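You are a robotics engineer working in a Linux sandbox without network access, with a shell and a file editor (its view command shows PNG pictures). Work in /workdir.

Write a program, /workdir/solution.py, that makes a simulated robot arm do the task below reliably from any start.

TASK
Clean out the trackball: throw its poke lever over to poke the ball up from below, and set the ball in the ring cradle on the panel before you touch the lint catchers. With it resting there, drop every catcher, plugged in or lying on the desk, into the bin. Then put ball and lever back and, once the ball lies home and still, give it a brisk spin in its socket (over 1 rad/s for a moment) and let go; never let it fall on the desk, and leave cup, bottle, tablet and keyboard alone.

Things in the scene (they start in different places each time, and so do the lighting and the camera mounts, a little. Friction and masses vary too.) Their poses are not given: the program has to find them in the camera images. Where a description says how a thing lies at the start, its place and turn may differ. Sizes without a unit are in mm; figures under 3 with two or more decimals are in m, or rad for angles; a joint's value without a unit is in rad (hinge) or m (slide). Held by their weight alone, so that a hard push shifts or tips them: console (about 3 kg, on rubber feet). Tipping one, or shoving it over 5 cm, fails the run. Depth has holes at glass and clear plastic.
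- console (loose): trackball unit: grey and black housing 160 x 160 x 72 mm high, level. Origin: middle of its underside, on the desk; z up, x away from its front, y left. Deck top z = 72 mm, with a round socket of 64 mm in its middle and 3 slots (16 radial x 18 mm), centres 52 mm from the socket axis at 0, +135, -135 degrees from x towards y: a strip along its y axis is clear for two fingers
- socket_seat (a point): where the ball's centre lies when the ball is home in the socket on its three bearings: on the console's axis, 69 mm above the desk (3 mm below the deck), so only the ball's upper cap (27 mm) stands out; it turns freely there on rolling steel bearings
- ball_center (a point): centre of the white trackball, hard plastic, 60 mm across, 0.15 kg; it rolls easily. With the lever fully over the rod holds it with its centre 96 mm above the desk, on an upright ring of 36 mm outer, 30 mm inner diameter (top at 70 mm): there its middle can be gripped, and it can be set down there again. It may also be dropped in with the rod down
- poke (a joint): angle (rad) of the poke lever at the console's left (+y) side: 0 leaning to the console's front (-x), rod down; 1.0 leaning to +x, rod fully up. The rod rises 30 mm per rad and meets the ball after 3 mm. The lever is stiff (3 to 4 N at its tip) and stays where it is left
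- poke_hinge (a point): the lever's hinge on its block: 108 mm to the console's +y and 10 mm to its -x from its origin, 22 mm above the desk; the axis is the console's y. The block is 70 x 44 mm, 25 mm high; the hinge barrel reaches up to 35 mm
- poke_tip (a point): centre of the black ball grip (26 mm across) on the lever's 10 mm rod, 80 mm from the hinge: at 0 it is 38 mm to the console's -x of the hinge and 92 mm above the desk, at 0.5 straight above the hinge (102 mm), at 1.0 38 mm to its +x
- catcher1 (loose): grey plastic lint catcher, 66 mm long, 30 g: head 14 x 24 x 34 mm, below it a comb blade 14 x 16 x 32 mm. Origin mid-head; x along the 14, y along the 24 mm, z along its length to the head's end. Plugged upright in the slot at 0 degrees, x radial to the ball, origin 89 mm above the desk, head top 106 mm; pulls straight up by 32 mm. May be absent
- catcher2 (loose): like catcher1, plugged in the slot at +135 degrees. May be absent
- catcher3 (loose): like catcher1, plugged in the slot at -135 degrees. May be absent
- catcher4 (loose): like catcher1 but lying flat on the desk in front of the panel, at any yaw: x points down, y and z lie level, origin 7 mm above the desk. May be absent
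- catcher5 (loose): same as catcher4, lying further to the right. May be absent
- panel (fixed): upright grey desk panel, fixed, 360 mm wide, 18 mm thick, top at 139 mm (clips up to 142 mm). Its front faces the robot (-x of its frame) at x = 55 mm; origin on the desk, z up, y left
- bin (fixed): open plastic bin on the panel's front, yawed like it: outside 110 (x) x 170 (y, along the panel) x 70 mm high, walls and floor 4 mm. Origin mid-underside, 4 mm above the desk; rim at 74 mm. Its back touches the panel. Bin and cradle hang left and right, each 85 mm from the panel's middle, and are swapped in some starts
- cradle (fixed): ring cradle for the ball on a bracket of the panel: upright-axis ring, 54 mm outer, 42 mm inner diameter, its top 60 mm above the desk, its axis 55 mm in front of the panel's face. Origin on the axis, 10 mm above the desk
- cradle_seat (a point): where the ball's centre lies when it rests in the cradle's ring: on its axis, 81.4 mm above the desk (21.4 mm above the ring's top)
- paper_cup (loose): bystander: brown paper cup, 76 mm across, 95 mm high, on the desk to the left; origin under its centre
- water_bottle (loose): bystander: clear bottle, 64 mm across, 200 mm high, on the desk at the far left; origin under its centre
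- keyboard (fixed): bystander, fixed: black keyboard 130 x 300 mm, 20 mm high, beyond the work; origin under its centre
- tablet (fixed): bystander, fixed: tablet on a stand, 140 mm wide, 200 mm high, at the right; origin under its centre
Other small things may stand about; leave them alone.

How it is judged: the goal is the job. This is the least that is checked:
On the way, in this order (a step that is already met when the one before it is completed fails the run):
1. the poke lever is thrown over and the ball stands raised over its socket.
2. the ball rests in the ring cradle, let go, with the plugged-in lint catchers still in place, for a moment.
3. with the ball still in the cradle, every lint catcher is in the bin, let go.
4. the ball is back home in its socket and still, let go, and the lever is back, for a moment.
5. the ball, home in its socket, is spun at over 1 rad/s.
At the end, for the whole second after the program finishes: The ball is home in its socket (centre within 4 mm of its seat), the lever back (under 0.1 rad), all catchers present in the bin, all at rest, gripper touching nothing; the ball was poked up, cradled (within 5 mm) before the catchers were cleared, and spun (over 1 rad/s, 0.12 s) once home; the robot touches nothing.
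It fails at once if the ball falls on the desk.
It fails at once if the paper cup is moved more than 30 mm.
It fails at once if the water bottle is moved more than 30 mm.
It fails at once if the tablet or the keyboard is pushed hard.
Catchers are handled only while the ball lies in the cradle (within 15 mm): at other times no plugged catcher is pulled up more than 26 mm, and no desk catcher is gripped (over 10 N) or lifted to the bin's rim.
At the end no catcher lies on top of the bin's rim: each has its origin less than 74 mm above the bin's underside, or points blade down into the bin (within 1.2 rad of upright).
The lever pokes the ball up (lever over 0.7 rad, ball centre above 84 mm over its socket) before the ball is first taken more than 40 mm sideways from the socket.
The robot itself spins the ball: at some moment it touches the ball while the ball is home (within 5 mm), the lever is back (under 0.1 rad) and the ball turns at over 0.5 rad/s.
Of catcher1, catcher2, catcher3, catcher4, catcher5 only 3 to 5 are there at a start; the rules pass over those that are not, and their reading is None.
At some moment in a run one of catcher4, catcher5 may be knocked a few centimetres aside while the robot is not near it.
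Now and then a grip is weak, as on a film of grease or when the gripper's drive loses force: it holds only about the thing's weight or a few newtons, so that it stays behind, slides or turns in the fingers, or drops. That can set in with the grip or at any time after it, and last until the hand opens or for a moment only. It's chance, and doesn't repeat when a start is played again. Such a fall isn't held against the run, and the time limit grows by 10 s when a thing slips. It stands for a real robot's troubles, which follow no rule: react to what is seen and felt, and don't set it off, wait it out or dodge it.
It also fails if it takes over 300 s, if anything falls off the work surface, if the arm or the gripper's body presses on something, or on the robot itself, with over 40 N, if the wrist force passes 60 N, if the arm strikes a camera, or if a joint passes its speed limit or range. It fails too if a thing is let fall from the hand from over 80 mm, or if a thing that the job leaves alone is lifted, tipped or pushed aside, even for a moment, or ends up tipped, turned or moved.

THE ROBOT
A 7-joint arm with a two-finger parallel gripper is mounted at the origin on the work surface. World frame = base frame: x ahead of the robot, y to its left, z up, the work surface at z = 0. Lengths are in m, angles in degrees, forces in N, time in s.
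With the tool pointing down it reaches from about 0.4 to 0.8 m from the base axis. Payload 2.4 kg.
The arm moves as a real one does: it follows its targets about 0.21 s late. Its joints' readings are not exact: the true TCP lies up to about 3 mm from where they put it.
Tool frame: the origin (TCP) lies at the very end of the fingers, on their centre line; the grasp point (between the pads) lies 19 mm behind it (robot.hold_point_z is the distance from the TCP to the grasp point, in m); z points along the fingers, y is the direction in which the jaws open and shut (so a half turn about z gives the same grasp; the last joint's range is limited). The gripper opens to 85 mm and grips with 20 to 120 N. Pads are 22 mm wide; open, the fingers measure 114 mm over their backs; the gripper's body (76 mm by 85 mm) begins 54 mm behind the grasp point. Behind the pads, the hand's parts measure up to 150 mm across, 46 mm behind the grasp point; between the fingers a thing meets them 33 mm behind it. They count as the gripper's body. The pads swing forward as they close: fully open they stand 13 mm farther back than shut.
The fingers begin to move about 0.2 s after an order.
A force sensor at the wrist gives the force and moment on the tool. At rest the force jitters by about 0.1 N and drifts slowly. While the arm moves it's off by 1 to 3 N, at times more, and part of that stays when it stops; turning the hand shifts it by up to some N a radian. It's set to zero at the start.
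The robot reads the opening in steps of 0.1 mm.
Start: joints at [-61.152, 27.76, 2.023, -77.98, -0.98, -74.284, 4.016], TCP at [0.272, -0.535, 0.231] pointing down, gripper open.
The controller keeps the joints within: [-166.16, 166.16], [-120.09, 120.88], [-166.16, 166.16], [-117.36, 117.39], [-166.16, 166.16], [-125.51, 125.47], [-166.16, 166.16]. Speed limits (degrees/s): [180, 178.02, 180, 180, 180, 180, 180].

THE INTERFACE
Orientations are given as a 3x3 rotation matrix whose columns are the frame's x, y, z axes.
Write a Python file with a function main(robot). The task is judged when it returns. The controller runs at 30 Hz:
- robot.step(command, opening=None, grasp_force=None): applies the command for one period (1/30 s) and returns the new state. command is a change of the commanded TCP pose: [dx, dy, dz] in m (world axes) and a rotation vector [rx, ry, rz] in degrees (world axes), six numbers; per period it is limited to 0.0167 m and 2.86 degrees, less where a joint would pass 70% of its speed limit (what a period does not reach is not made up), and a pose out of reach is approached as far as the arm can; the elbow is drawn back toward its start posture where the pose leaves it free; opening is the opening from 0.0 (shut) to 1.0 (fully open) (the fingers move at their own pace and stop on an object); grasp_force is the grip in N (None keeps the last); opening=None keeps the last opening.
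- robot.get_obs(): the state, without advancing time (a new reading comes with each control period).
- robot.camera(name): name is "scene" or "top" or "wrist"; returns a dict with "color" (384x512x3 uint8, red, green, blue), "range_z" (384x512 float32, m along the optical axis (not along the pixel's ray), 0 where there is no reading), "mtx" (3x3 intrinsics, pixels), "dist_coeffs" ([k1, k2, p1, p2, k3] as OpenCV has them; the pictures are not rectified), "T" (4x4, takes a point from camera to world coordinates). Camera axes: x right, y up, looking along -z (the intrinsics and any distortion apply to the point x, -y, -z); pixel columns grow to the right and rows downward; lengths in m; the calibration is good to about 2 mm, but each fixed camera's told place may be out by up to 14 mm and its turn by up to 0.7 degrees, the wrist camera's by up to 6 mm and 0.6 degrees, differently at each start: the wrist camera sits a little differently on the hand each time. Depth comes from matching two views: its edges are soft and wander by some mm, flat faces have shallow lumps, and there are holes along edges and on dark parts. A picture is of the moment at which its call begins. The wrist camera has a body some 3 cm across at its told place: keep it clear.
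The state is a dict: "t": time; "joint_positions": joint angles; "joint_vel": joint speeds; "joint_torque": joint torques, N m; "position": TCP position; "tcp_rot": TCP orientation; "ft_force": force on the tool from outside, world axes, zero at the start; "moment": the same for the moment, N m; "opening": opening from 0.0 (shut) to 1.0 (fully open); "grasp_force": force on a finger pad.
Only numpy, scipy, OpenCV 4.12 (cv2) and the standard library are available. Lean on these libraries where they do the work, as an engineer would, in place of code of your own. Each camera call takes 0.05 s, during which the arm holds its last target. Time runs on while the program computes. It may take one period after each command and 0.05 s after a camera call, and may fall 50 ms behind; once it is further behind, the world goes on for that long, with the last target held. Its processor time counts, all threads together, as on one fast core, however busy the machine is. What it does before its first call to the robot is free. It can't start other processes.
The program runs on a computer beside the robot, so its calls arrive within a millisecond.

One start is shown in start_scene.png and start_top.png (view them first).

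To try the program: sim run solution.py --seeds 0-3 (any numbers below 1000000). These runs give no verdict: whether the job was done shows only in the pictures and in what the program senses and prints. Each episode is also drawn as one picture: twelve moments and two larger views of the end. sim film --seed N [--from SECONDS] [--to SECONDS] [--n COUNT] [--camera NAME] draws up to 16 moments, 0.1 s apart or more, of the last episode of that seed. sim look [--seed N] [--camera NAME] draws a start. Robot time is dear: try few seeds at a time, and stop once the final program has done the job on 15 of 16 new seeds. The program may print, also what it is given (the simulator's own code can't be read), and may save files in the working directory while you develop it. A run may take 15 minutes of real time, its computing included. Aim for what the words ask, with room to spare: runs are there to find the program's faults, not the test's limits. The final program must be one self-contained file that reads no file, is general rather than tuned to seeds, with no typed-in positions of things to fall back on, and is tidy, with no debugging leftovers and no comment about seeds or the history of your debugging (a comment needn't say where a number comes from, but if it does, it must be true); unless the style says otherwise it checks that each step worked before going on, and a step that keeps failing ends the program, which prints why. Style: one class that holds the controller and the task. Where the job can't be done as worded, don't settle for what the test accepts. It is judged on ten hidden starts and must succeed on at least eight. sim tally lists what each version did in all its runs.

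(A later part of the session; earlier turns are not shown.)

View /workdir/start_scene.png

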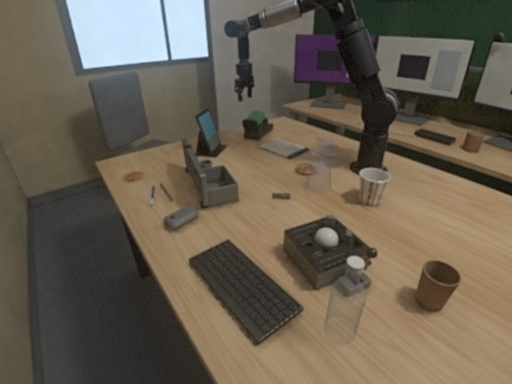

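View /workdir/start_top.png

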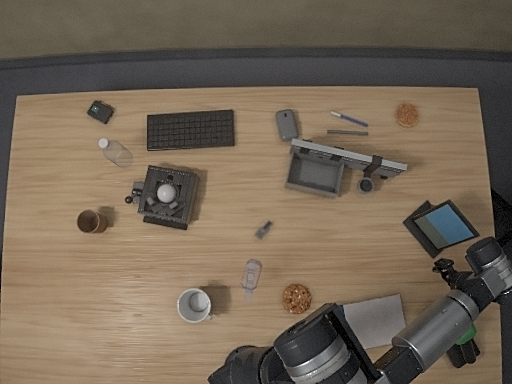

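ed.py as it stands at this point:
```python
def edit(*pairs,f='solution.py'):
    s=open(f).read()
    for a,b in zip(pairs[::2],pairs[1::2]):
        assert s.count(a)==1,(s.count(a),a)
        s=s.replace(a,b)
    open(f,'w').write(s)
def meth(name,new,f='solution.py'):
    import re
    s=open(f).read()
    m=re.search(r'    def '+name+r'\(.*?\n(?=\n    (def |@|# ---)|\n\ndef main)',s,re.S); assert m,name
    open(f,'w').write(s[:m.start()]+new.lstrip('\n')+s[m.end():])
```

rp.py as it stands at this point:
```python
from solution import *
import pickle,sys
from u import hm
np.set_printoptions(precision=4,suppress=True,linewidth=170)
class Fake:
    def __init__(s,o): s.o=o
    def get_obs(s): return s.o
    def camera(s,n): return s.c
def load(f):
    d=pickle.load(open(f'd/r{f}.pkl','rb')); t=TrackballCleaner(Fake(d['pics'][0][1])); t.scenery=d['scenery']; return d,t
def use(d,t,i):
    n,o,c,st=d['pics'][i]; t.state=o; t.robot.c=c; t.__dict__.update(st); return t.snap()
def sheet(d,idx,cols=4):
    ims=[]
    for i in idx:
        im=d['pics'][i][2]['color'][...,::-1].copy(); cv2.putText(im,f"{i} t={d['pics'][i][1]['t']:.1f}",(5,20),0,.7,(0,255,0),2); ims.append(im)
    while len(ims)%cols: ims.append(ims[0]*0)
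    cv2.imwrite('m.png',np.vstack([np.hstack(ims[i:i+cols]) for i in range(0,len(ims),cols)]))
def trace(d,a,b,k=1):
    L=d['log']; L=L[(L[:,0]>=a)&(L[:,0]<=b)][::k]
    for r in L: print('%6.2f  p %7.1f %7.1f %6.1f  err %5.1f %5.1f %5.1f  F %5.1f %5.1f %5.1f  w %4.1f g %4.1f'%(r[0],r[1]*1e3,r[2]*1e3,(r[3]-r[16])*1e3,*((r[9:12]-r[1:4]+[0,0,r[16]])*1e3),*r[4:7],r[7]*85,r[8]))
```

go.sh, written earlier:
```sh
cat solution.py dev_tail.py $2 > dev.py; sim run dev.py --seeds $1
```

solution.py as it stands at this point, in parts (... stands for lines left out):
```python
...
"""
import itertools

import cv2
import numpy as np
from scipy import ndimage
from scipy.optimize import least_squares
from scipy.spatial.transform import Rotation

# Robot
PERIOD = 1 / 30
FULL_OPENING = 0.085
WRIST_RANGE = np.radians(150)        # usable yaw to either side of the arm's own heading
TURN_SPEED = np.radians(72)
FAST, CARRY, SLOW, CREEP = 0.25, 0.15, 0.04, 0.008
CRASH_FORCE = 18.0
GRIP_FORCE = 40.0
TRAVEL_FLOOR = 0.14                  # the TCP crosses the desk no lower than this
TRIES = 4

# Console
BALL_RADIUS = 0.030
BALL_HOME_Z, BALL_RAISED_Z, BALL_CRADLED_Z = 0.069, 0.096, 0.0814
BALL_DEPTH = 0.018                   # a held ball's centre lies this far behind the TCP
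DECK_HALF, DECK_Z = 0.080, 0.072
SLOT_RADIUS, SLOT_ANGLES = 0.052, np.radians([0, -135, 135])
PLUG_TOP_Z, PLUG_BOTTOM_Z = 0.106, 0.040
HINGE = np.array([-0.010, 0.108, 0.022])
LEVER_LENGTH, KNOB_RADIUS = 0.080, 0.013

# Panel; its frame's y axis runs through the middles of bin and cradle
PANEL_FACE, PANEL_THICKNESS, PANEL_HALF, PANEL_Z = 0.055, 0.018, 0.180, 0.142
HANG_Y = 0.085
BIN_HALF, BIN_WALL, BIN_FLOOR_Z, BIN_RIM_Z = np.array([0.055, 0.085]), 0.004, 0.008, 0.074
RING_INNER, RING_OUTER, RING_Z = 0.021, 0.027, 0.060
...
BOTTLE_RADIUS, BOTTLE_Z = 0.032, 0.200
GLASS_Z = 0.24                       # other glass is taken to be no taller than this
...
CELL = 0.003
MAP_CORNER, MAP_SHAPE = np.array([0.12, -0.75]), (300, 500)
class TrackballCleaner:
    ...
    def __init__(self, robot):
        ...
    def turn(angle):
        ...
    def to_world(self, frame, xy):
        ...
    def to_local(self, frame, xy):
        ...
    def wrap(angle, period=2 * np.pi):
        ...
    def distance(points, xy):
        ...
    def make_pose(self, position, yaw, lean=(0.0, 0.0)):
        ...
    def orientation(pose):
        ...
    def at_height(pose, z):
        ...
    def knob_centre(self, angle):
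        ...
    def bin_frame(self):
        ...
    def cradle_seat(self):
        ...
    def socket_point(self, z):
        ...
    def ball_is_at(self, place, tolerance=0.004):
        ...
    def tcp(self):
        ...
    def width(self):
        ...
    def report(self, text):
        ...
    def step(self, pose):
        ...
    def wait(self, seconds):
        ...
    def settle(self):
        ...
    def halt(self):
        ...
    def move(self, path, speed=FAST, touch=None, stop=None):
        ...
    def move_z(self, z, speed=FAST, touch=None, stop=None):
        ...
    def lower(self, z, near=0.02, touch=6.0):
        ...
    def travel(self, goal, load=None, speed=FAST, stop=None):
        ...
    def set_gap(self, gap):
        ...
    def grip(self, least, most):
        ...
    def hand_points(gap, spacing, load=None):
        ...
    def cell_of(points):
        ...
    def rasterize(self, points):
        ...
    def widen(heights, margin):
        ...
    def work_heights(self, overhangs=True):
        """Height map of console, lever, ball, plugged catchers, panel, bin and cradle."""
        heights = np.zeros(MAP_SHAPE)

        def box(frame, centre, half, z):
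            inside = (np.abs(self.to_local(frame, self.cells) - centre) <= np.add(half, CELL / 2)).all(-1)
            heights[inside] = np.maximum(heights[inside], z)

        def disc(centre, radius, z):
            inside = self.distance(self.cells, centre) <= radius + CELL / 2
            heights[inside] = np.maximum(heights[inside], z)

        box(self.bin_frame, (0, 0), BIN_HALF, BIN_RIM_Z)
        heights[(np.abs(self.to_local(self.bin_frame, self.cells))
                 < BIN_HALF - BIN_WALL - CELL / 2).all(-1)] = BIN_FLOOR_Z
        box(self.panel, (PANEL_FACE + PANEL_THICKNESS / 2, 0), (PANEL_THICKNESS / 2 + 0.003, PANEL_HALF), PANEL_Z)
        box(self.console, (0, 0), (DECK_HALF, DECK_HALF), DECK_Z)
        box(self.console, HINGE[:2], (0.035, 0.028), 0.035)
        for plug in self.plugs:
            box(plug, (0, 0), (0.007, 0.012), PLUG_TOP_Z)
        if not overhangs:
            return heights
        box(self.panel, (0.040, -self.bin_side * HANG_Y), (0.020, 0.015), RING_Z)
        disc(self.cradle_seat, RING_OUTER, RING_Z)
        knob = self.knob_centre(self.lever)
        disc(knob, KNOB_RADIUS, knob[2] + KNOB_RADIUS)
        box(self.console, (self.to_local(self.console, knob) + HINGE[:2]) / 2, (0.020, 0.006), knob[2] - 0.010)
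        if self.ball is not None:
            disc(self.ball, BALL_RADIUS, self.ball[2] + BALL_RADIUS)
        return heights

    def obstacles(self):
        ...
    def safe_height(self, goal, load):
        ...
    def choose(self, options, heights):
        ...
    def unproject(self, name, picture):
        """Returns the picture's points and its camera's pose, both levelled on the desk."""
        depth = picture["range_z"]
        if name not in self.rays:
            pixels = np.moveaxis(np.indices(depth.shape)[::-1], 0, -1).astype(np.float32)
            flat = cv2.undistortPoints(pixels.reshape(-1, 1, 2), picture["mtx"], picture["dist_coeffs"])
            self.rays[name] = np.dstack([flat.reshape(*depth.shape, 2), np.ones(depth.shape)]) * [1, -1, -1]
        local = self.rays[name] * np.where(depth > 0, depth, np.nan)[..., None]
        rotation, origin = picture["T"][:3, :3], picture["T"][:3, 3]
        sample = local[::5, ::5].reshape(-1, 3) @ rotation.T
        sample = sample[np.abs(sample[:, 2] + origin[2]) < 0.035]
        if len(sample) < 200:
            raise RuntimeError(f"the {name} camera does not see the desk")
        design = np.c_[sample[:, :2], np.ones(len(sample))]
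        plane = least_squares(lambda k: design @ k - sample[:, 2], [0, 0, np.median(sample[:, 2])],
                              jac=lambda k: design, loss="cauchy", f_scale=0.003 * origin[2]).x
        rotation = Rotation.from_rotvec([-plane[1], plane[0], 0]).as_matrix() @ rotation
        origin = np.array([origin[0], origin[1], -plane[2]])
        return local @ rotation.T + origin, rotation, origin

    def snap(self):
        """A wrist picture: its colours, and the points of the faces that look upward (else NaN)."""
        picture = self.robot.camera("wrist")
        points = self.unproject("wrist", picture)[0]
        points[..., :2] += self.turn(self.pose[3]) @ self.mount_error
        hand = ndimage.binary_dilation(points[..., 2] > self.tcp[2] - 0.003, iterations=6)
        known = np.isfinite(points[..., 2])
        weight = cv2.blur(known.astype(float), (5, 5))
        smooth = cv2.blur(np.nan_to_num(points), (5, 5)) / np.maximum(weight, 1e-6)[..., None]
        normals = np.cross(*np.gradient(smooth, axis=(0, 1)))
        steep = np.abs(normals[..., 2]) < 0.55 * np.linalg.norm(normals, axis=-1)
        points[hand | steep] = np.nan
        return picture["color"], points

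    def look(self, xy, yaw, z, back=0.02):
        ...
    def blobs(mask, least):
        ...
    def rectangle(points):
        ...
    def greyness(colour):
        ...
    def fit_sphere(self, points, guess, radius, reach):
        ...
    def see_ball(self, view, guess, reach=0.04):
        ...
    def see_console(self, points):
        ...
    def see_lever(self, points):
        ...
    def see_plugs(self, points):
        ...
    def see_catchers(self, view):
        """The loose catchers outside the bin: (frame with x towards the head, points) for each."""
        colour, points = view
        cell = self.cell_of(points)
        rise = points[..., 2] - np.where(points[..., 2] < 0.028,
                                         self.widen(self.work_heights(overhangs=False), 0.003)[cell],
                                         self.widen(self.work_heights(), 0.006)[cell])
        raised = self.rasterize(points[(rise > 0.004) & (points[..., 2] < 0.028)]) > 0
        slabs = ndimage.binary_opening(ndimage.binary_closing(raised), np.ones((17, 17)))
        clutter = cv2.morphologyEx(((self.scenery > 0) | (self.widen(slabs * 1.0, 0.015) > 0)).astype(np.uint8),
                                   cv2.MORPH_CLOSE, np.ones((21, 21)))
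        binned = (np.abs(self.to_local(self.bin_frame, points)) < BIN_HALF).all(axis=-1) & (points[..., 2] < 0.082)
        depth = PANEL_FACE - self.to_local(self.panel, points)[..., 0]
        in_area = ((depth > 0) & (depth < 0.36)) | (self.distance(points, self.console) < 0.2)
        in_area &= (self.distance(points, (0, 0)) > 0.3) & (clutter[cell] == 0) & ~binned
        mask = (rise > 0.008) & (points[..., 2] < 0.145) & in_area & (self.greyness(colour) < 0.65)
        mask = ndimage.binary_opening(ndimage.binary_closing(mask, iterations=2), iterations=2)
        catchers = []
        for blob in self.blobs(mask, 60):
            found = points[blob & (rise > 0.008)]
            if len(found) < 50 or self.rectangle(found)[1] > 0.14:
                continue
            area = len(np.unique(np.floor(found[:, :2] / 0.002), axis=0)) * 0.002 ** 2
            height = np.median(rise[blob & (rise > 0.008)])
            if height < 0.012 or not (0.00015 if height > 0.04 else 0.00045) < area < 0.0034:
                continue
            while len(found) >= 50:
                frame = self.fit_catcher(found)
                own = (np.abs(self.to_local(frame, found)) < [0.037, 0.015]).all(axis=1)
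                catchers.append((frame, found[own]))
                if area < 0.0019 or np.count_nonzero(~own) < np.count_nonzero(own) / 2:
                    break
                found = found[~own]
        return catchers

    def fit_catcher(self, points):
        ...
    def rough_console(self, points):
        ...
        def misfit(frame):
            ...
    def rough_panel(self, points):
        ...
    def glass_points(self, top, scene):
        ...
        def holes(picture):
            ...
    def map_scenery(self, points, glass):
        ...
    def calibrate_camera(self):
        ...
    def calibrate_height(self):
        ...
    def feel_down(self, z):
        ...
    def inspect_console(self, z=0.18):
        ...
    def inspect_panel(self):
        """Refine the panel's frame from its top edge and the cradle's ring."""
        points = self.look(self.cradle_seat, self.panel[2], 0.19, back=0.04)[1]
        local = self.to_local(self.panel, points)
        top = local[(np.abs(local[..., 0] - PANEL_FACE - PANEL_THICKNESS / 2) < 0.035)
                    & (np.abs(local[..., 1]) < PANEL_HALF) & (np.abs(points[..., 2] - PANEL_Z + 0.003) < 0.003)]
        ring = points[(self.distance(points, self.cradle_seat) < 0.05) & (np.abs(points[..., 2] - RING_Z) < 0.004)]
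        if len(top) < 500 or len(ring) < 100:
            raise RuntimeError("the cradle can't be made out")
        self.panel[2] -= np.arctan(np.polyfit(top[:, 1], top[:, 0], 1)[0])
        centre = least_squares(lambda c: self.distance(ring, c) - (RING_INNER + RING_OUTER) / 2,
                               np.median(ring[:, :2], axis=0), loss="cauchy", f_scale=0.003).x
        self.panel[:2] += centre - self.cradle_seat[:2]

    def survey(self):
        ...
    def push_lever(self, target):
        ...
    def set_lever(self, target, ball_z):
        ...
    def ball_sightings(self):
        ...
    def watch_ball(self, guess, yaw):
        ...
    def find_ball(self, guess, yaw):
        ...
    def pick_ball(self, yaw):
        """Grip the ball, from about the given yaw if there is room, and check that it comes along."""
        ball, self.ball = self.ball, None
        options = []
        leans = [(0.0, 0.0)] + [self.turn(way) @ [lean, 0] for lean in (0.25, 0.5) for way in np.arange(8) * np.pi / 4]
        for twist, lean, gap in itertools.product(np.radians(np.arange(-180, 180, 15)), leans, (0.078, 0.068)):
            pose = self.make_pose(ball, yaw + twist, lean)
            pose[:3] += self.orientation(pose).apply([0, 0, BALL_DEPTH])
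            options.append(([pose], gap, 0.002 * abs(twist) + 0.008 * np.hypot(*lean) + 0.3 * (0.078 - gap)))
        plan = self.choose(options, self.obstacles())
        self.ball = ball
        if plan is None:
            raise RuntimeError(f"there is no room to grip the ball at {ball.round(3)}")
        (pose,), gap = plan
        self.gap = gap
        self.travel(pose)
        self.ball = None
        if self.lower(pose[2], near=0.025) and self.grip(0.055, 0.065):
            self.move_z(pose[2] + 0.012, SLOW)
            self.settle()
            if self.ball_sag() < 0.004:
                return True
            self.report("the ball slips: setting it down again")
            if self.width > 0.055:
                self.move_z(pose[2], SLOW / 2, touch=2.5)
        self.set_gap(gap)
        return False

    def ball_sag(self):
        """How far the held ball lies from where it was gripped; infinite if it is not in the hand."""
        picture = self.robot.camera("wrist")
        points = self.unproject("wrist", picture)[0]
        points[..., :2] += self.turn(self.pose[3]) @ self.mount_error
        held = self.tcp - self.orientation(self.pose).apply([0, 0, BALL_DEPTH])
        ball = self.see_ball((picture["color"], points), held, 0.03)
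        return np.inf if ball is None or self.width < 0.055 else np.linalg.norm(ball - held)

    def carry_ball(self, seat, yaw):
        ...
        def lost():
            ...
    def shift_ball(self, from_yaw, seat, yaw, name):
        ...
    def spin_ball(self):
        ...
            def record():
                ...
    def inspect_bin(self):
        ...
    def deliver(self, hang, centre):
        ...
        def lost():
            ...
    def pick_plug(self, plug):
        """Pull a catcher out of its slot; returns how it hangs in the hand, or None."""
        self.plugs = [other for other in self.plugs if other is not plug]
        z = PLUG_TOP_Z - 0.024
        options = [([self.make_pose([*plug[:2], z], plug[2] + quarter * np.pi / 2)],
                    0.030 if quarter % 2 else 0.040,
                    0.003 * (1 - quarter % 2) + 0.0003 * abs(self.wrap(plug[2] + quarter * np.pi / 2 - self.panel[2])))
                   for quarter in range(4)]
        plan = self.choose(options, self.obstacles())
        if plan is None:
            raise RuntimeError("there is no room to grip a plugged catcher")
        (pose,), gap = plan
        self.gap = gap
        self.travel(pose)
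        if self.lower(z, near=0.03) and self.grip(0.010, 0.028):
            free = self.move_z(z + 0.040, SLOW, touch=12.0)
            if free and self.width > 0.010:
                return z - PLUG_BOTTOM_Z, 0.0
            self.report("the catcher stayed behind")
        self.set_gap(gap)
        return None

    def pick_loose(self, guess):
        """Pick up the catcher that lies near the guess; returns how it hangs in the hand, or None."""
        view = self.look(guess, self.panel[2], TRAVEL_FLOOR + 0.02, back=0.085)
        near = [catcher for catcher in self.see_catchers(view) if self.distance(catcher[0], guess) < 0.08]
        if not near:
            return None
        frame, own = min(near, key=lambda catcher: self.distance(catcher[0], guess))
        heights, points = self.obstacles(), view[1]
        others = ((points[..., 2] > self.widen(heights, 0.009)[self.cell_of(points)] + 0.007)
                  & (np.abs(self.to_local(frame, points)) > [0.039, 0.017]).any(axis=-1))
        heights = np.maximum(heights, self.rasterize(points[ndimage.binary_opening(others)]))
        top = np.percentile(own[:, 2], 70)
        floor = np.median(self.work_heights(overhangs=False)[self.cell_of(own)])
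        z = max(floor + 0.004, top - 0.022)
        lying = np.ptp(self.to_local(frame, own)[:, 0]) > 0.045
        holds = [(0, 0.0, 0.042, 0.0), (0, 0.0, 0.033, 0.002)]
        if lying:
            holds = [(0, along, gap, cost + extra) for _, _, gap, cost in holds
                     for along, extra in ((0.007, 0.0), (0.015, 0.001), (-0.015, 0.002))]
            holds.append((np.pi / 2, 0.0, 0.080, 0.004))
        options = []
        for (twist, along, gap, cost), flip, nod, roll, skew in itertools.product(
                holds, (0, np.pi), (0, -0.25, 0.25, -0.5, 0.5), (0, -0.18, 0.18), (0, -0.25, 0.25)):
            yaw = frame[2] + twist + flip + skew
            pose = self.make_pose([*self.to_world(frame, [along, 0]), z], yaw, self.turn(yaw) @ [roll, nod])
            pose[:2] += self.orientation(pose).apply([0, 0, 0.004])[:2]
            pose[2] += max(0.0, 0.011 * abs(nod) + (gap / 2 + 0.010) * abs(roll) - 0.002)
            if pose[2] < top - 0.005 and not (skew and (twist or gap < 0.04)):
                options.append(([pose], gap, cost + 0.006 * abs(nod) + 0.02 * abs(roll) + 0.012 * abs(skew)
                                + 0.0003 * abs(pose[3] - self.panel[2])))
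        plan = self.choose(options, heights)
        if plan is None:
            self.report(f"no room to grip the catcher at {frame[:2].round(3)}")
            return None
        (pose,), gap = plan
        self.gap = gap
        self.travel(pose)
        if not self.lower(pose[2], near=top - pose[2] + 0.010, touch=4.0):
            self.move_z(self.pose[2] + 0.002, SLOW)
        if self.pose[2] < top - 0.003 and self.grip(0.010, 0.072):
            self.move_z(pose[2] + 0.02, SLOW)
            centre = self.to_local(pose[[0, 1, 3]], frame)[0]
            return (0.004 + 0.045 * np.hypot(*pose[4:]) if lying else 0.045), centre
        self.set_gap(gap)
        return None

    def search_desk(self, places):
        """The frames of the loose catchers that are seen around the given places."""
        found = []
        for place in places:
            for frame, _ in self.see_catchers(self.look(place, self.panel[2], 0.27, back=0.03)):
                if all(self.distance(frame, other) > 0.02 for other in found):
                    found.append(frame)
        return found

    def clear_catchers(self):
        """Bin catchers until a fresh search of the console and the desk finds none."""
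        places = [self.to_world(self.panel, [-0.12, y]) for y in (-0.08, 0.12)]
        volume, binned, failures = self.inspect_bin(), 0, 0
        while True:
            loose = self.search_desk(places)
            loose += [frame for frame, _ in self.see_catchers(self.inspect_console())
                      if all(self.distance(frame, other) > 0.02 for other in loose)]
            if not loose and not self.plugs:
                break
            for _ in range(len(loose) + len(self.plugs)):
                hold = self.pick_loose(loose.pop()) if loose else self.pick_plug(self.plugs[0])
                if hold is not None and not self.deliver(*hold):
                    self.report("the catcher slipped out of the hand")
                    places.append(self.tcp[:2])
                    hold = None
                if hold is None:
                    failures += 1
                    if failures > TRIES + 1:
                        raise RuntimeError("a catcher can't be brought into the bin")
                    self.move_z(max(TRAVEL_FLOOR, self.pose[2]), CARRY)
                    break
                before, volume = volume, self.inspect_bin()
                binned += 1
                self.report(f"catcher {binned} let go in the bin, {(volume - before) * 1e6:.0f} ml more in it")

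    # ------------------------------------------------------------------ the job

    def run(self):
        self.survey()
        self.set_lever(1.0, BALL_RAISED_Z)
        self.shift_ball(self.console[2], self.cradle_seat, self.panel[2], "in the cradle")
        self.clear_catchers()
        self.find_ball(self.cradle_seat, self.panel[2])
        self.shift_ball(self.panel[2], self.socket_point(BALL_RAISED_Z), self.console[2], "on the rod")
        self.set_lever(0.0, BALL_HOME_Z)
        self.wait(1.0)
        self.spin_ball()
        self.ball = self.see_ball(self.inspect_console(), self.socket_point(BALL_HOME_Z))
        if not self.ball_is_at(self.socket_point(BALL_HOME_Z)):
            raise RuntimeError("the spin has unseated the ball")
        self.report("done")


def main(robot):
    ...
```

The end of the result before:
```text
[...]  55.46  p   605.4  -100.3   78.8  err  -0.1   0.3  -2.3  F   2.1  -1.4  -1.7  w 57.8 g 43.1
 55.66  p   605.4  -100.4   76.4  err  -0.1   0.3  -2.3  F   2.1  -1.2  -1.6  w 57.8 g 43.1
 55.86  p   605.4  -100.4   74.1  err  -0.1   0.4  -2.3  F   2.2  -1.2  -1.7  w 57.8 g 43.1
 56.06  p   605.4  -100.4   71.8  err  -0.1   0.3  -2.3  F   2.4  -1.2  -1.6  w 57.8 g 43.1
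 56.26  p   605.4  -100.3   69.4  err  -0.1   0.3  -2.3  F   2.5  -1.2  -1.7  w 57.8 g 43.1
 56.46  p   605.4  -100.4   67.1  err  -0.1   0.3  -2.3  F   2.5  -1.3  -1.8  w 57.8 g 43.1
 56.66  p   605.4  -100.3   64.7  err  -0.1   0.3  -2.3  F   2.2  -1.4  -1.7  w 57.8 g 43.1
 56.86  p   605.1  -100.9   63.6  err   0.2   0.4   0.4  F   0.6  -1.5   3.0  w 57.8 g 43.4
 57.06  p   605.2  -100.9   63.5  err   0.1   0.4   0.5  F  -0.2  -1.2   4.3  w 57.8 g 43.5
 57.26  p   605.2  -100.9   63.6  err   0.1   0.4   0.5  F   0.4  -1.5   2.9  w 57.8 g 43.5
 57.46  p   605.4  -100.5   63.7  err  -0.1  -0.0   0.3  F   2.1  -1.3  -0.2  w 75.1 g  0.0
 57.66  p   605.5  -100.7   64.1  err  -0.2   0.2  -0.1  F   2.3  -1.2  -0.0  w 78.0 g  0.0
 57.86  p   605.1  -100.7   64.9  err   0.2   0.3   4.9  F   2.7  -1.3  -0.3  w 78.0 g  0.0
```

```bash
cd /workdir; cat > e3.py <<'E'
from ed import *
edit('''        clutter = cv2.morphologyEx(((self.scenery > 0) | (self.widen(slabs * 1.0, 0.015) > 0)).astype(np.uint8),
                                   cv2.MORPH_CLOSE, np.ones((21, 21)))
''','''        clutter = cv2.morphologyEx(self.scenery, cv2.MORPH_CLOSE, np.ones((21, 21))) + self.widen(slabs * 1.0, 0.015)
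''','height < 0.012 or','height < 0.0105 or',
'self.grip(0.055, 0.065)','self.grip(0.053, 0.065)','if self.width > 0.055:','if self.width > 0.053:','self.width < 0.055 else','self.width < 0.053 else',
'self.grip(0.010, 0.028)','self.grip(0.008, 0.028)','self.width > 0.010:','self.width > 0.008:','self.grip(0.010, 0.072)','self.grip(0.008, 0.072)')
E
python3 e3.py
cat > x1.py <<'E'
def extra(t):
    p=t.make_pose([*t.to_world(t.console,[-0.035,0]),0.10],t.console[2])
    t.gap=0.085; t.move(t.at_height(p,.14)); t.move(p); t.wait(5)
    for i in range(8): t.robot.camera('wrist'); t.wait(.1)
    t.move_z(.14); t.spin_ball(); t.gap=.085; t.move(p)
    for i in range(40): t.robot.camera('wrist'); t.wait(.2)
E
sh go.sh 5 x1.py
```

```text
seed 5: ran (113.85 s, 7.52 s of it while the program computed)
  peaks (forces smoothed over 0.04 s; joint_speed as a share of its limit): {'wrist_N': 8.8, 'joint_speed': 0.44}
  printed:
    [  20.6 s] console [0.475 0.228 0.19 ], panel [ 0.584 -0.16  -0.245], 3 plugged in
    [  20.6 s]    plan ([0.41, 0.326, 0.078, -1.381, 0.0, 0.0], 0.036)
    [  34.0 s] lever at 1.00, ball at 96 mm
    [  34.0 s]    plan ([0.475, 0.228, 0.078, 0.186, 0.0, 0.0], 0.078)
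    [  52.1 s] the ball rests in the cradle
    [ 112.3 s] stopped: a catcher can't be brought into the bin
    d/r63042.pkl height_error -0.0002 mount [-0.004   0.0011] top [-0.0027 -0.0013]
seed 5 drawn, picture: /workdir/pics/film_6_5.png
1 run
```

```bash
cd /workdir; python3 -c "
from rp import *
d,t=load(63042); print(len(d['pics'])); sheet(d,range(11,19))
for i in range(11,19):
    v=use(d,t,i); print(i,t.pose,[(c[0],len(c[1])) for c in t.see_catchers(v)])
"
```

View /workdir/m.png

```text
36
11 [ 0.531  -0.0848  0.21   -0.2454  0.      0.    ] [(array([ 0.4288, -0.2391,  4.4291]), 789), (array([ 0.4475, -0.1325,  2.7317]), 765)]
12 [ 0.4194 -0.2011  0.27   -0.2454  0.      0.    ] [(array([ 0.448 , -0.1326,  2.7379]), 655), (array([ 0.4286, -0.2407,  4.4138]), 638), (array([0.3961, 0.1587, 1.7746]), 257)]
13 [ 0.468  -0.0071  0.27   -0.2454  0.      0.    ] [(array([ 0.4475, -0.1333,  2.7178]), 726), (array([ 0.4286, -0.241 ,  4.3933]), 668)]
14 [0.435  0.2511 0.18   0.1858 0.     0.    ] []
15 [ 0.3137  0.1793  0.16   -0.2454  0.      0.    ] []
16 [ 0.4194 -0.2011  0.27   -0.2454  0.      0.    ] [(array([ 0.4498, -0.2792,  4.4211]), 703), (array([ 0.4474, -0.1324,  2.7537]), 643), (array([0.3964, 0.1594, 1.7881]), 266)]
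17 [ 0.468  -0.0071  0.27   -0.2454  0.      0.    ] [(array([ 0.4476, -0.1334,  2.7099]), 729), (array([ 0.4507, -0.2731,  4.3686]), 558)]
18 [0.4349 0.2509 0.18   0.1913 0.     0.    ] []
```

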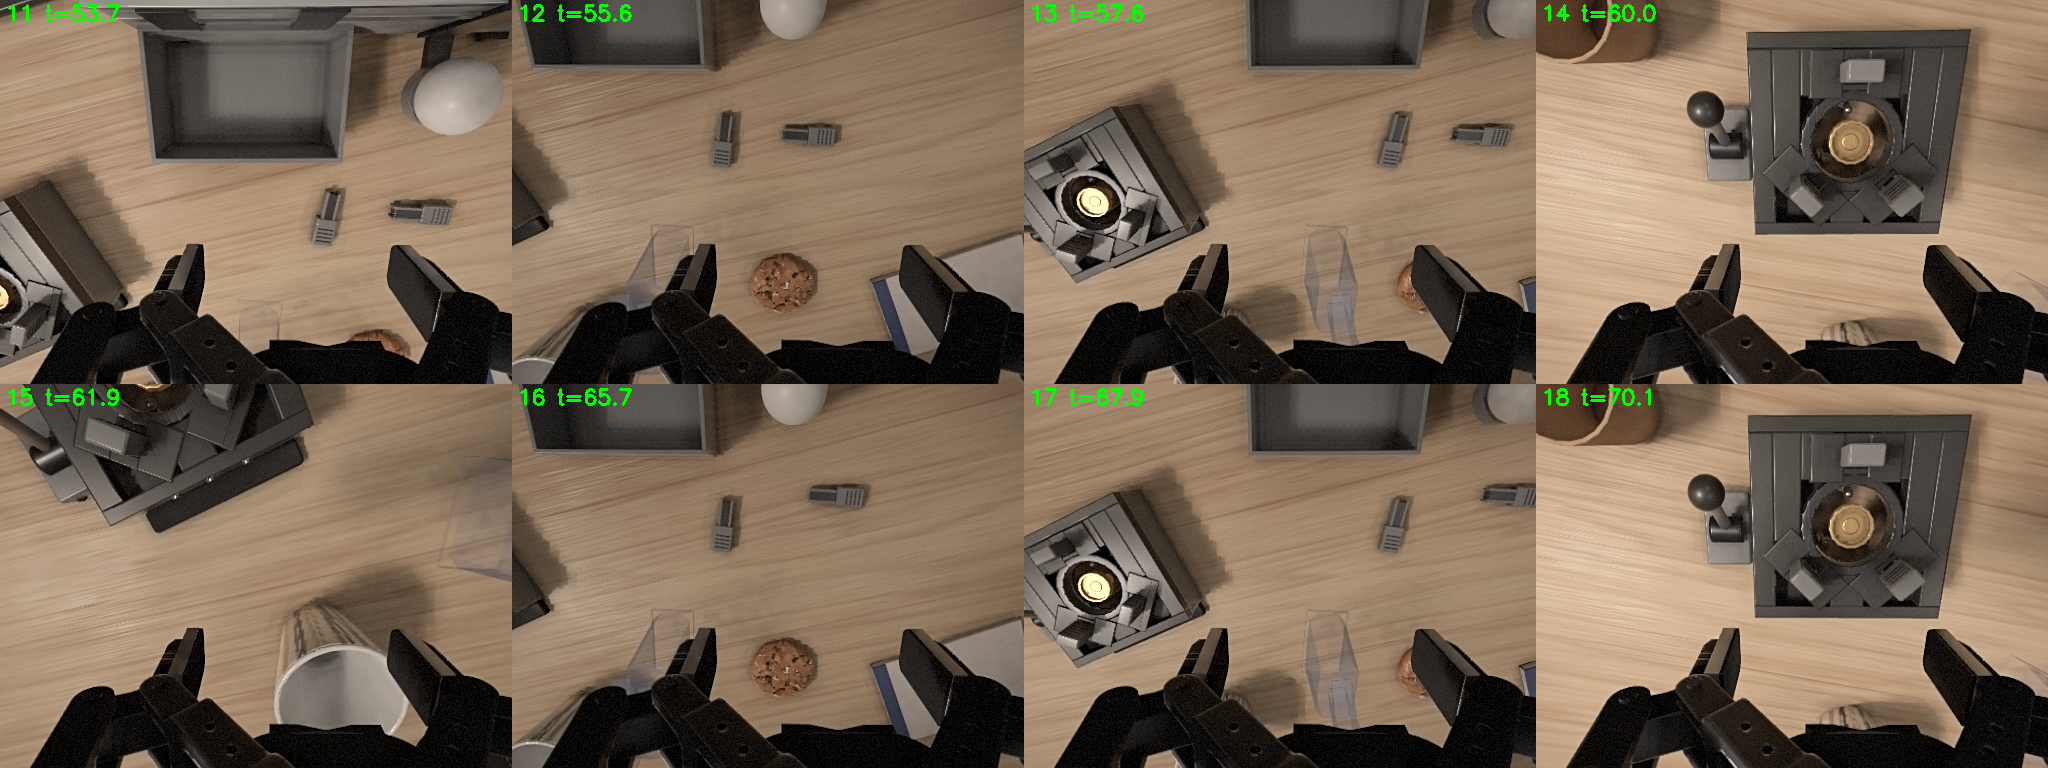

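```bash
cd /workdir; cat > an3.py <<'E'
from rp import *
out=[]
def ras(t,P,fr,h):
    l=t.to_local(fr,P); m=(np.abs(l)<h).all(1)&(P[:,2]<.15); H=np.zeros((int(h*1000)+1,)*2); ij=((h-l[m])*500).astype(int)
    H[:]=np.nan; H[ij[:,0],ij[:,1]]=-1; np.fmax.at(H,(ij[:,0],ij[:,1]),P[m,2]); return H
d,t=load(63042)
Ps=[]
for i in [11,12,13,14,15]:
    P=use(d,t,i)[1]; Ps.append(P[np.isfinite(P[...,2])])
P=np.vstack(Ps); l=t.to_local(t.console,P); m=(l[:,0]<-.084)&(l[:,0]>-.14)&(abs(l[:,1])<.09)&(P[:,2]>.005)&(P[:,2]<.06)
print(np.percentile(l[m],[.5,99.5],axis=0),np.percentile(P[m,2],[5,50,95]))
out=[ras(t,P,t.console,.16)]
for i in [6]:
    Q=use(d,t,i)[1]; Ps.append(Q[np.isfinite(Q[...,2])])
l=t.to_local(np.array([*t.cradle_seat[:2],t.panel[2]]),Ps[-1]); print('ring floor',np.percentile(Ps[-1][np.hypot(*l.T)<.015,2],[5,50,95]))
out.append(ras(t,np.vstack(Ps),t.panel,.22))
cv2.imwrite('m.png',np.hstack([cv2.resize(hm(H[...,None].repeat(3,2),-.005,.11),(800,800),interpolation=0) for H in out]))
E
python3 an3.py
```

View /workdir/m.png

```text
[[-0.1013 -0.0738]
 [-0.084   0.0732]] [0.0108 0.0123 0.0136]
ring floor [0.0396 0.0408 0.0442]
```

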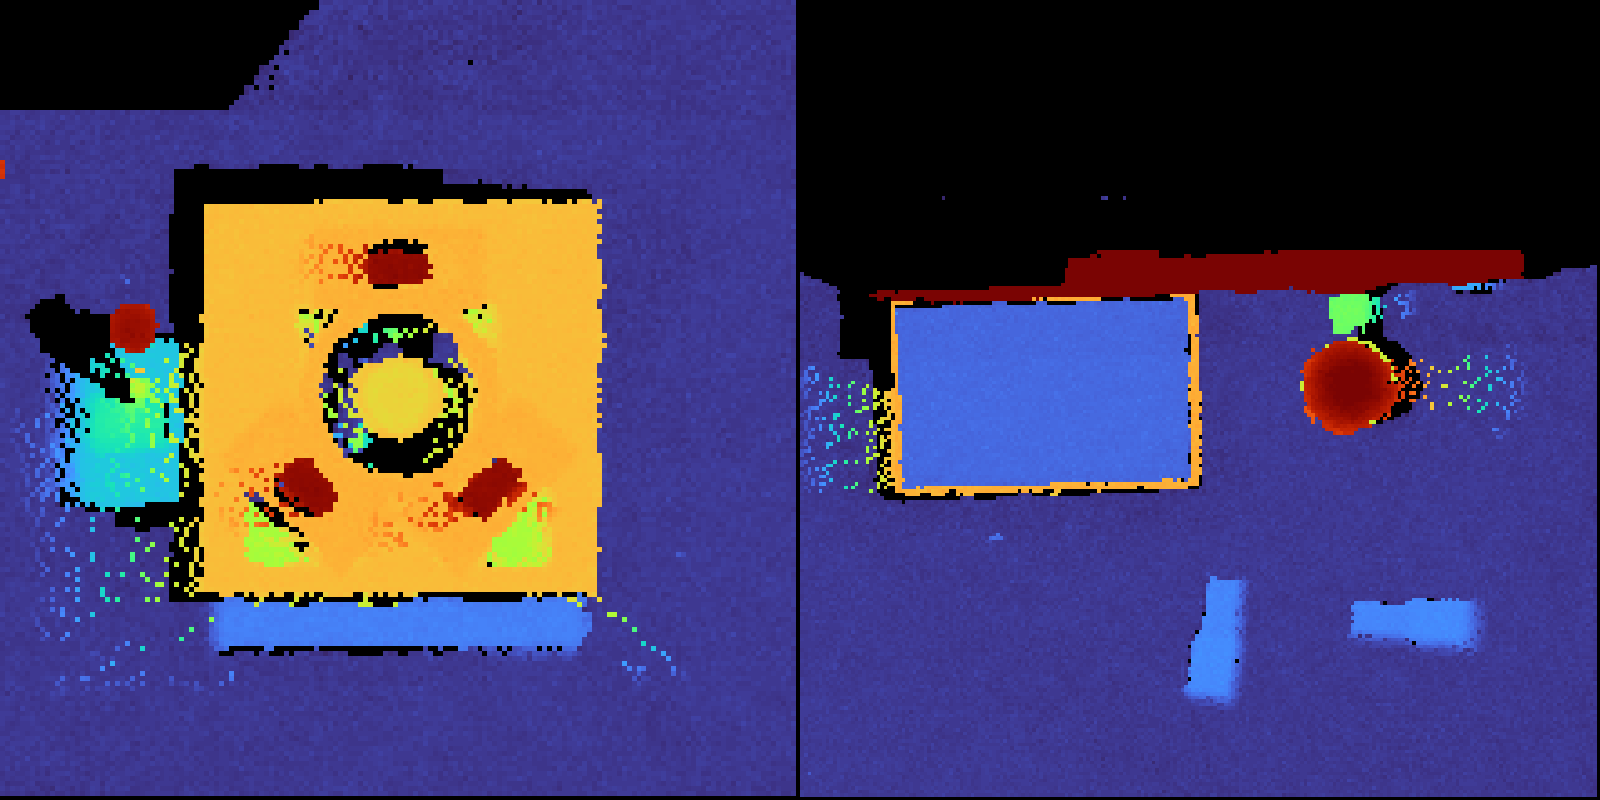

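```bash
cd /workdir; cat > e4.py <<'E'
from ed import *
edit('''from scipy.spatial.transform import Rotation
''','''from scipy.spatial.transform import Rotation
from scipy.stats import theilslopes
''',
'''        box(self.console, HINGE[:2]''','''        box(self.console, (-DECK_HALF - PALM_REST[0], 0), PALM_REST[:2], PALM_REST[2])
        box(self.console, HINGE[:2]''',
'''SLOT_RADIUS, SLOT_ANGLES''','''PALM_REST = (0.011, 0.076, 0.013)    # half depth, half width and height of the ledge at its front
SLOT_RADIUS, SLOT_ANGLES''',
'''        points = self.unproject("wrist", picture)[0]
        points[..., :2] += self.turn(self.pose[3]) @ self.mount_error
        hand =''','''        points, _, origin = self.unproject("wrist", picture)
        hand =''',
'''        steep = np.abs(normals[..., 2]) < 0.55 * np.linalg.norm(normals, axis=-1)
        points[hand | steep] = np.nan
''','''        normals /= np.linalg.norm(normals, axis=-1, keepdims=True) + 1e-12
        sight = points - origin
        grazing = np.abs((normals * sight).sum(axis=-1)) < 0.35 * np.linalg.norm(sight, axis=-1)
        points[hand | grazing | (np.abs(normals[..., 2]) < 0.55)] = np.nan
''',
'''        origin = np.array([origin[0], origin[1], -plane[2]])
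''','''        origin = np.array([origin[0], origin[1], -plane[2]])
        if name == "wrist":
            origin[:2] += self.turn(self.pose[3]) @ self.mount_error
''',
'''        points = self.unproject("wrist", picture)[0]
        points[..., :2] += self.turn(self.pose[3]) @ self.mount_error
''','''        points = self.unproject("wrist", picture)[0]
''',
'''self.panel[2], 0.19, back=0.04)''','''self.panel[2], 0.21, back=0.02)''',
'''        self.panel[2] -= np.arctan(np.polyfit(top[:, 1], top[:, 0], 1)[0])
''','''        strips = np.array_split(top[np.argsort(top[:, 1])], 30)
        edge = np.array([[np.percentile(strip[:, 0], 3), strip[:, 1].mean()] for strip in strips])
        self.panel[2] -= np.arctan(theilslopes(edge[:, 0], edge[:, 1])[0])
''')
meth('search_desk','''
    def search(self, places, dismissed):
        """The frames of the loose catchers seen on the console and around the given places."""
        sightings = []
        for place in places:
            sightings += self.see_catchers(self.look(place, self.panel[2], 0.25, back=0.03))
        sightings += self.see_catchers(self.inspect_console())
        found = []
        for frame, _ in sightings:
            if all(self.distance(frame, other) > 0.02 for other in found + dismissed):
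                found.append(frame)
        return found
''')
meth('clear_catchers','''
    def clear_catchers(self):
        """Bin catchers until a fresh search of the console and the desk finds none."""
        places = [self.to_world(self.panel, [-0.12, y]) for y in (-0.08, 0.12)]
        volume, dismissed, failures = self.inspect_bin(), [], 0
        while (loose := self.search(places, dismissed)) or self.plugs:
            while loose or self.plugs:
                if self.plugs and not loose:
                    hold = self.pick_plug(self.plugs[0])
                else:
                    guess = loose.pop()
                    view = self.look(guess, self.panel[2], TRAVEL_FLOOR + 0.02, back=0.075)
                    near = [seen for seen in self.see_catchers(view) if self.distance(seen[0], guess) < 0.08]
                    if not near:
                        dismissed.append(guess)
                        continue
                    hold = self.pick_loose(view[1], *min(near, key=lambda seen: self.distance(seen[0], guess)))
                if hold is not None and self.deliver(*hold):
                    before, volume = volume, self.inspect_bin()
                    self.report(f"catcher let go in the bin, {(volume - before) * 1e6:.0f} ml more in it")
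                    continue
                if hold is not None:
                    self.report("the catcher slipped out of the hand")
                    places.append(self.tcp[:2])
                failures += 1
                if failures > TRIES + 1:
                    raise RuntimeError("a catcher can't be brought into the bin")
                self.move_z(max(TRAVEL_FLOOR, self.pose[2]), CARRY)
''')
edit('''    def pick_loose(self, guess):
        """Pick up the catcher that lies near the guess; returns how it hangs in the hand, or None."""
        view = self.look(guess, self.panel[2], TRAVEL_FLOOR + 0.02, back=0.085)
        near = [catcher for catcher in self.see_catchers(view) if self.distance(catcher[0], guess) < 0.08]
        if not near:
            return None
        frame, own = min(near, key=lambda catcher: self.distance(catcher[0], guess))
        heights, points = self.obstacles(), view[1]
''','''    def pick_loose(self, points, frame, own):
        """Pick up the catcher whose `own` points are among those seen; returns how it hangs, or None."""
        heights = self.obstacles()
''')
E
python3 e4.py; python3 -c "
from rp import *
d,t=load(63042)
for i in range(11,19):
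    v=use(d,t,i); print(i,[(c[0],len(c[1])) for c in t.see_catchers(v)])
for i in (5,7,14): 
    v=use(d,t,i); print(t.see_console(v[1]),t.see_lever(v[1]),len(t.see_plugs(v[1])),t.see_ball(v,t.socket_point(.08)))
" && sh go.sh 5 x1.py
```

```text
11 [(array([ 0.4292, -0.2384,  4.4186]), 743), (array([ 0.4486, -0.1325,  2.7313]), 711)]
12 [(array([ 0.448 , -0.1326,  2.7379]), 655), (array([ 0.4286, -0.2407,  4.4138]), 638)]
13 [(array([ 0.4475, -0.1329,  2.7109]), 701), (array([ 0.4291, -0.2397,  4.3989]), 630)]
14 []
15 []
16 [(array([ 0.4499, -0.2787,  4.4229]), 695), (array([ 0.4474, -0.1324,  2.7537]), 643)]
17 [(array([ 0.4476, -0.133 ,  2.7033]), 699), (array([ 0.4507, -0.2731,  4.3686]), 558)]
18 []
[0.4756 0.2276 0.1888] 0.06383370658343707 3 [0.475  0.2278 0.0692]
[0.4756 0.228  0.199 ] 1.0036796204752956 3 [0.475  0.2281 0.096 ]
[0.4751 0.2277 0.1839] 0.9848043719856343 3 None
seed 5: stopped at 249.32 s: the program stopped with an error, or used up its computing time (249.32 s, 6.62 s of it while the program computed)
  peaks (forces smoothed over 0.04 s; joint_speed as a share of its limit): {'wrist_N': 14.85, 'joint_speed': 0.41}
  printed:
    Traceback (most recent call last):
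      File "/workdir/dev.py", line 1073, in main
        pickle.dump(dict(log=np.array(r.log),pics=r.pics,scenery=t.scenery),open(name,'wb'))
        ~~~~~~~~~~~^^^^^^^^^^^^^^^^^^^^^^^^^^^^^^^^^^^^^^^^^^^^^^^^^^^^^^^^^^^^^^^^^^^^^^^^^
    OSError: [Errno 27] File too large
    [  20.7 s] console [0.475 0.228 0.177], panel [ 0.584 -0.16  -0.24 ], 3 plugged in
    [  20.7 s]    plan ([0.41, 0.326, 0.077, -1.393, 0.0, 0.0], 0.036)
    [  34.3 s] lever at 1.00, ball at 96 mm
    [  34.3 s]    plan ([0.475, 0.228, 0.078, 0.189, 0.0, 0.0], 0.078)
    [  52.2 s] the ball rests in the cradle
    [  63.7 s]    plan ([0.442, -0.131, 0.004, -0.405, 0.0, 0.0], 0.042)
    [  79.8 s] catcher let go in the bin, 17 ml more in it
    [  81.8 s]    plan ([0.448, -0.285, 0.004, 1.244, 0.0, 0.0], 0.042)
    [ 100.8 s] catcher let go in the bin, 19 ml more in it
    [ 104.2 s]    plan ([0.526, 0.238, 0.082, -1.384, 0.0, 0.0], 0.03)
    [ 125.8 s] catcher let go in the bin, 13 ml more in it
    [ 125.8 s]    plan ([0.446, 0.185, 0.082, -0.598, 0.0, 0.0], 0.03)
    [ 143.6 s] catcher let go in the bin, 16 ml more in it
    [ 143.6 s]    plan ([0.432, 0.257, 0.082, 0.973, 0.0, 0.0], 0.03)
    [ 149.9 s] poor grip: 14 mm, 6 N
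    [ 158.5 s]    plan ([0.432, 0.257, 0.082, 0.976, 0.0, 0.0], 0.03)
    [ 176.7 s] catcher let go in the bin, 18 ml more in it
    [ 186.4 s]    plan ([0.564, -0.242, 0.063, -0.24, 0.0, 0.0], 0.078)
    [ 203.6 s] the ball rests on the rod
    [ 203.6 s]    plan ([0.482, 0.339, 0.077, -1.38, 0.0, 0.0], 0.036)
    [ 216.1 s] lever at 0.02, ball at 69 mm
    [ 223.4 s] ball spun: 0.23 s over 1.3 rad/s, at most 2.7 rad/s
    [ 224.7 s] done
    [ 238.7 s] ball spun: 0.30 s over 1.3 rad/s, at most 2.5 rad/s
    d/r63042.pkl height_error -0.0002 mount [-0.0039  0.0013] top [-0.0028 -0.0011]
seed 5 drawn, picture: /workdir/pics/film_7_5.png
1 run
```

View /workdir/pics/film_7_5.png

```bash
cd /workdir; ls -la d; python3 - <<'E'
import pickle,io
# salvage the truncated dump
class U(pickle._Unpickler): pass
u=U(open('d/r63042.pkl','rb'))
try: u.load()
except Exception as e: print(repr(e))
import numpy as np
L=[v for v in u.memo.values() if isinstance(v,np.ndarray) and v.ndim==2 and v.shape[1]==24]
print([l.shape for l in L]); np.save('d/log5.npy',L[0])
P=[v for v in u.memo.values() if isinstance(v,tuple) and len(v)==4 and isinstance(v[0],str) and v[0] in('wrist','top','scene')]
print(len(P),[round(p[1]['t']) for p in P])
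pickle.dump(dict(log=L[0],pics=P,scenery=np.zeros((300,500))),open('d/r5.pkl','wb'))
E
```

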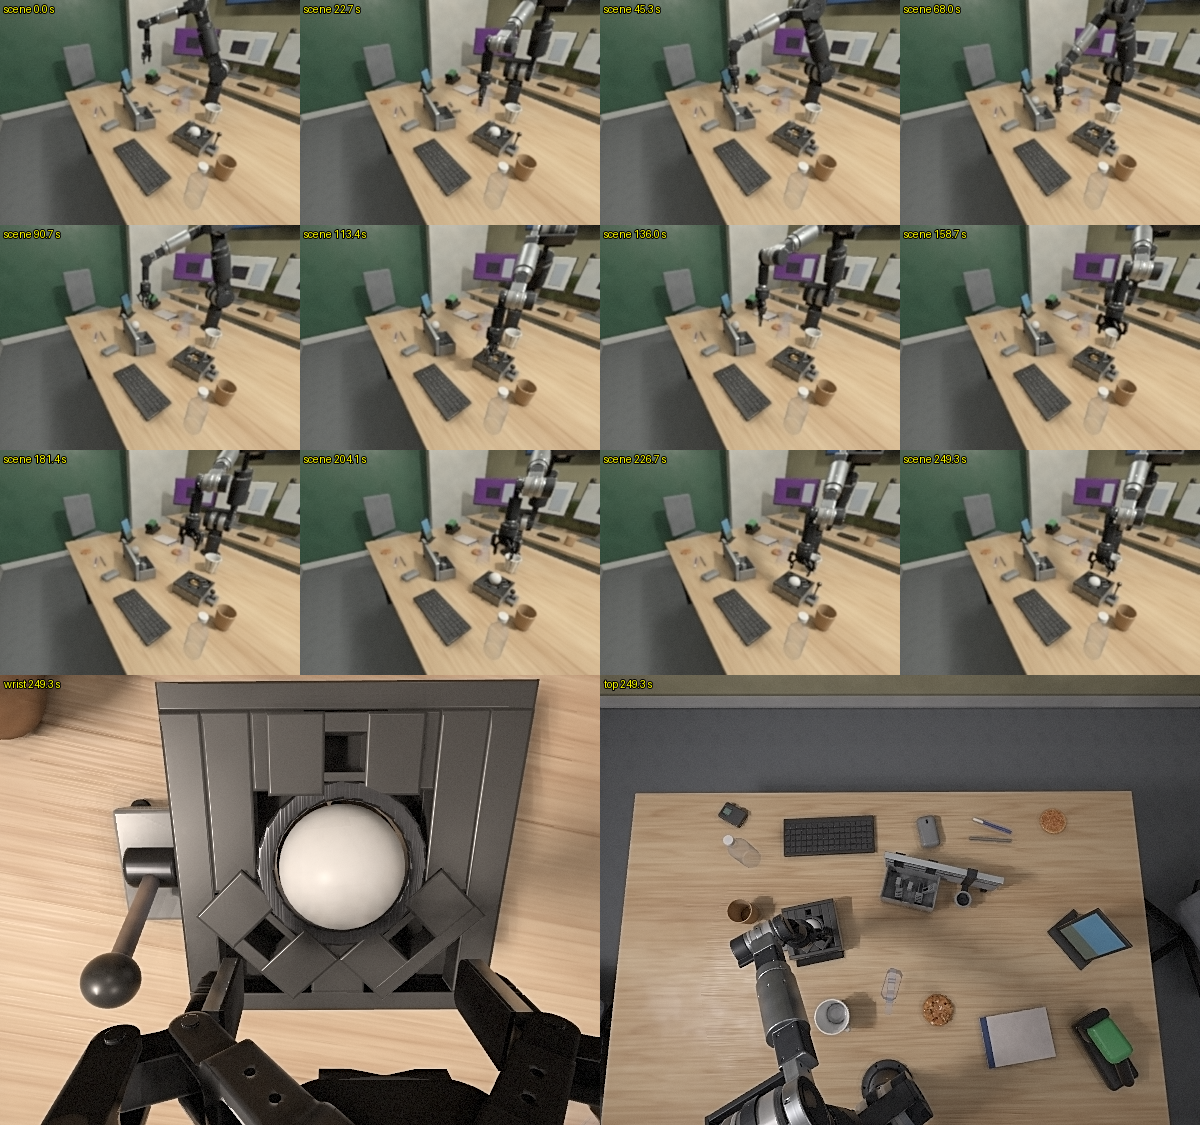

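```text
total 166336
drwxr-xr-x 2 agent agent     4096 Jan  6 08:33 .
drwxr-xr-x 4 agent agent     4096 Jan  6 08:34 ..
-rw-r--r-- 1 agent agent  4131015 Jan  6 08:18 cap0.pkl
-rw-r--r-- 1 agent agent  4131015 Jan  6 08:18 cap1.pkl
-rw-r--r-- 1 agent agent 52927009 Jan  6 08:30 r29373.pkl
-rw-r--r-- 1 agent agent 67108864 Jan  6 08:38 r63042.pkl
-rw-r--r-- 1 agent agent 21004527 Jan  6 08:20 w0.pkl
-rw-r--r-- 1 agent agent 21006492 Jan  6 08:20 w1.pkl
EOFError()
[(7155, 24)]
47 [0, 0, 6, 9, 11, 12, 21, 34, 40, 52, 52, 54, 56, 58, 60, 64, 80, 82, 101, 104, 126, 144, 154, 156, 158, 177, 178, 180, 182, 186, 186, 192, 203, 204, 216, 225, 231, 231, 231, 231, 231, 232, 232, 232, 239, 240, 240]
```

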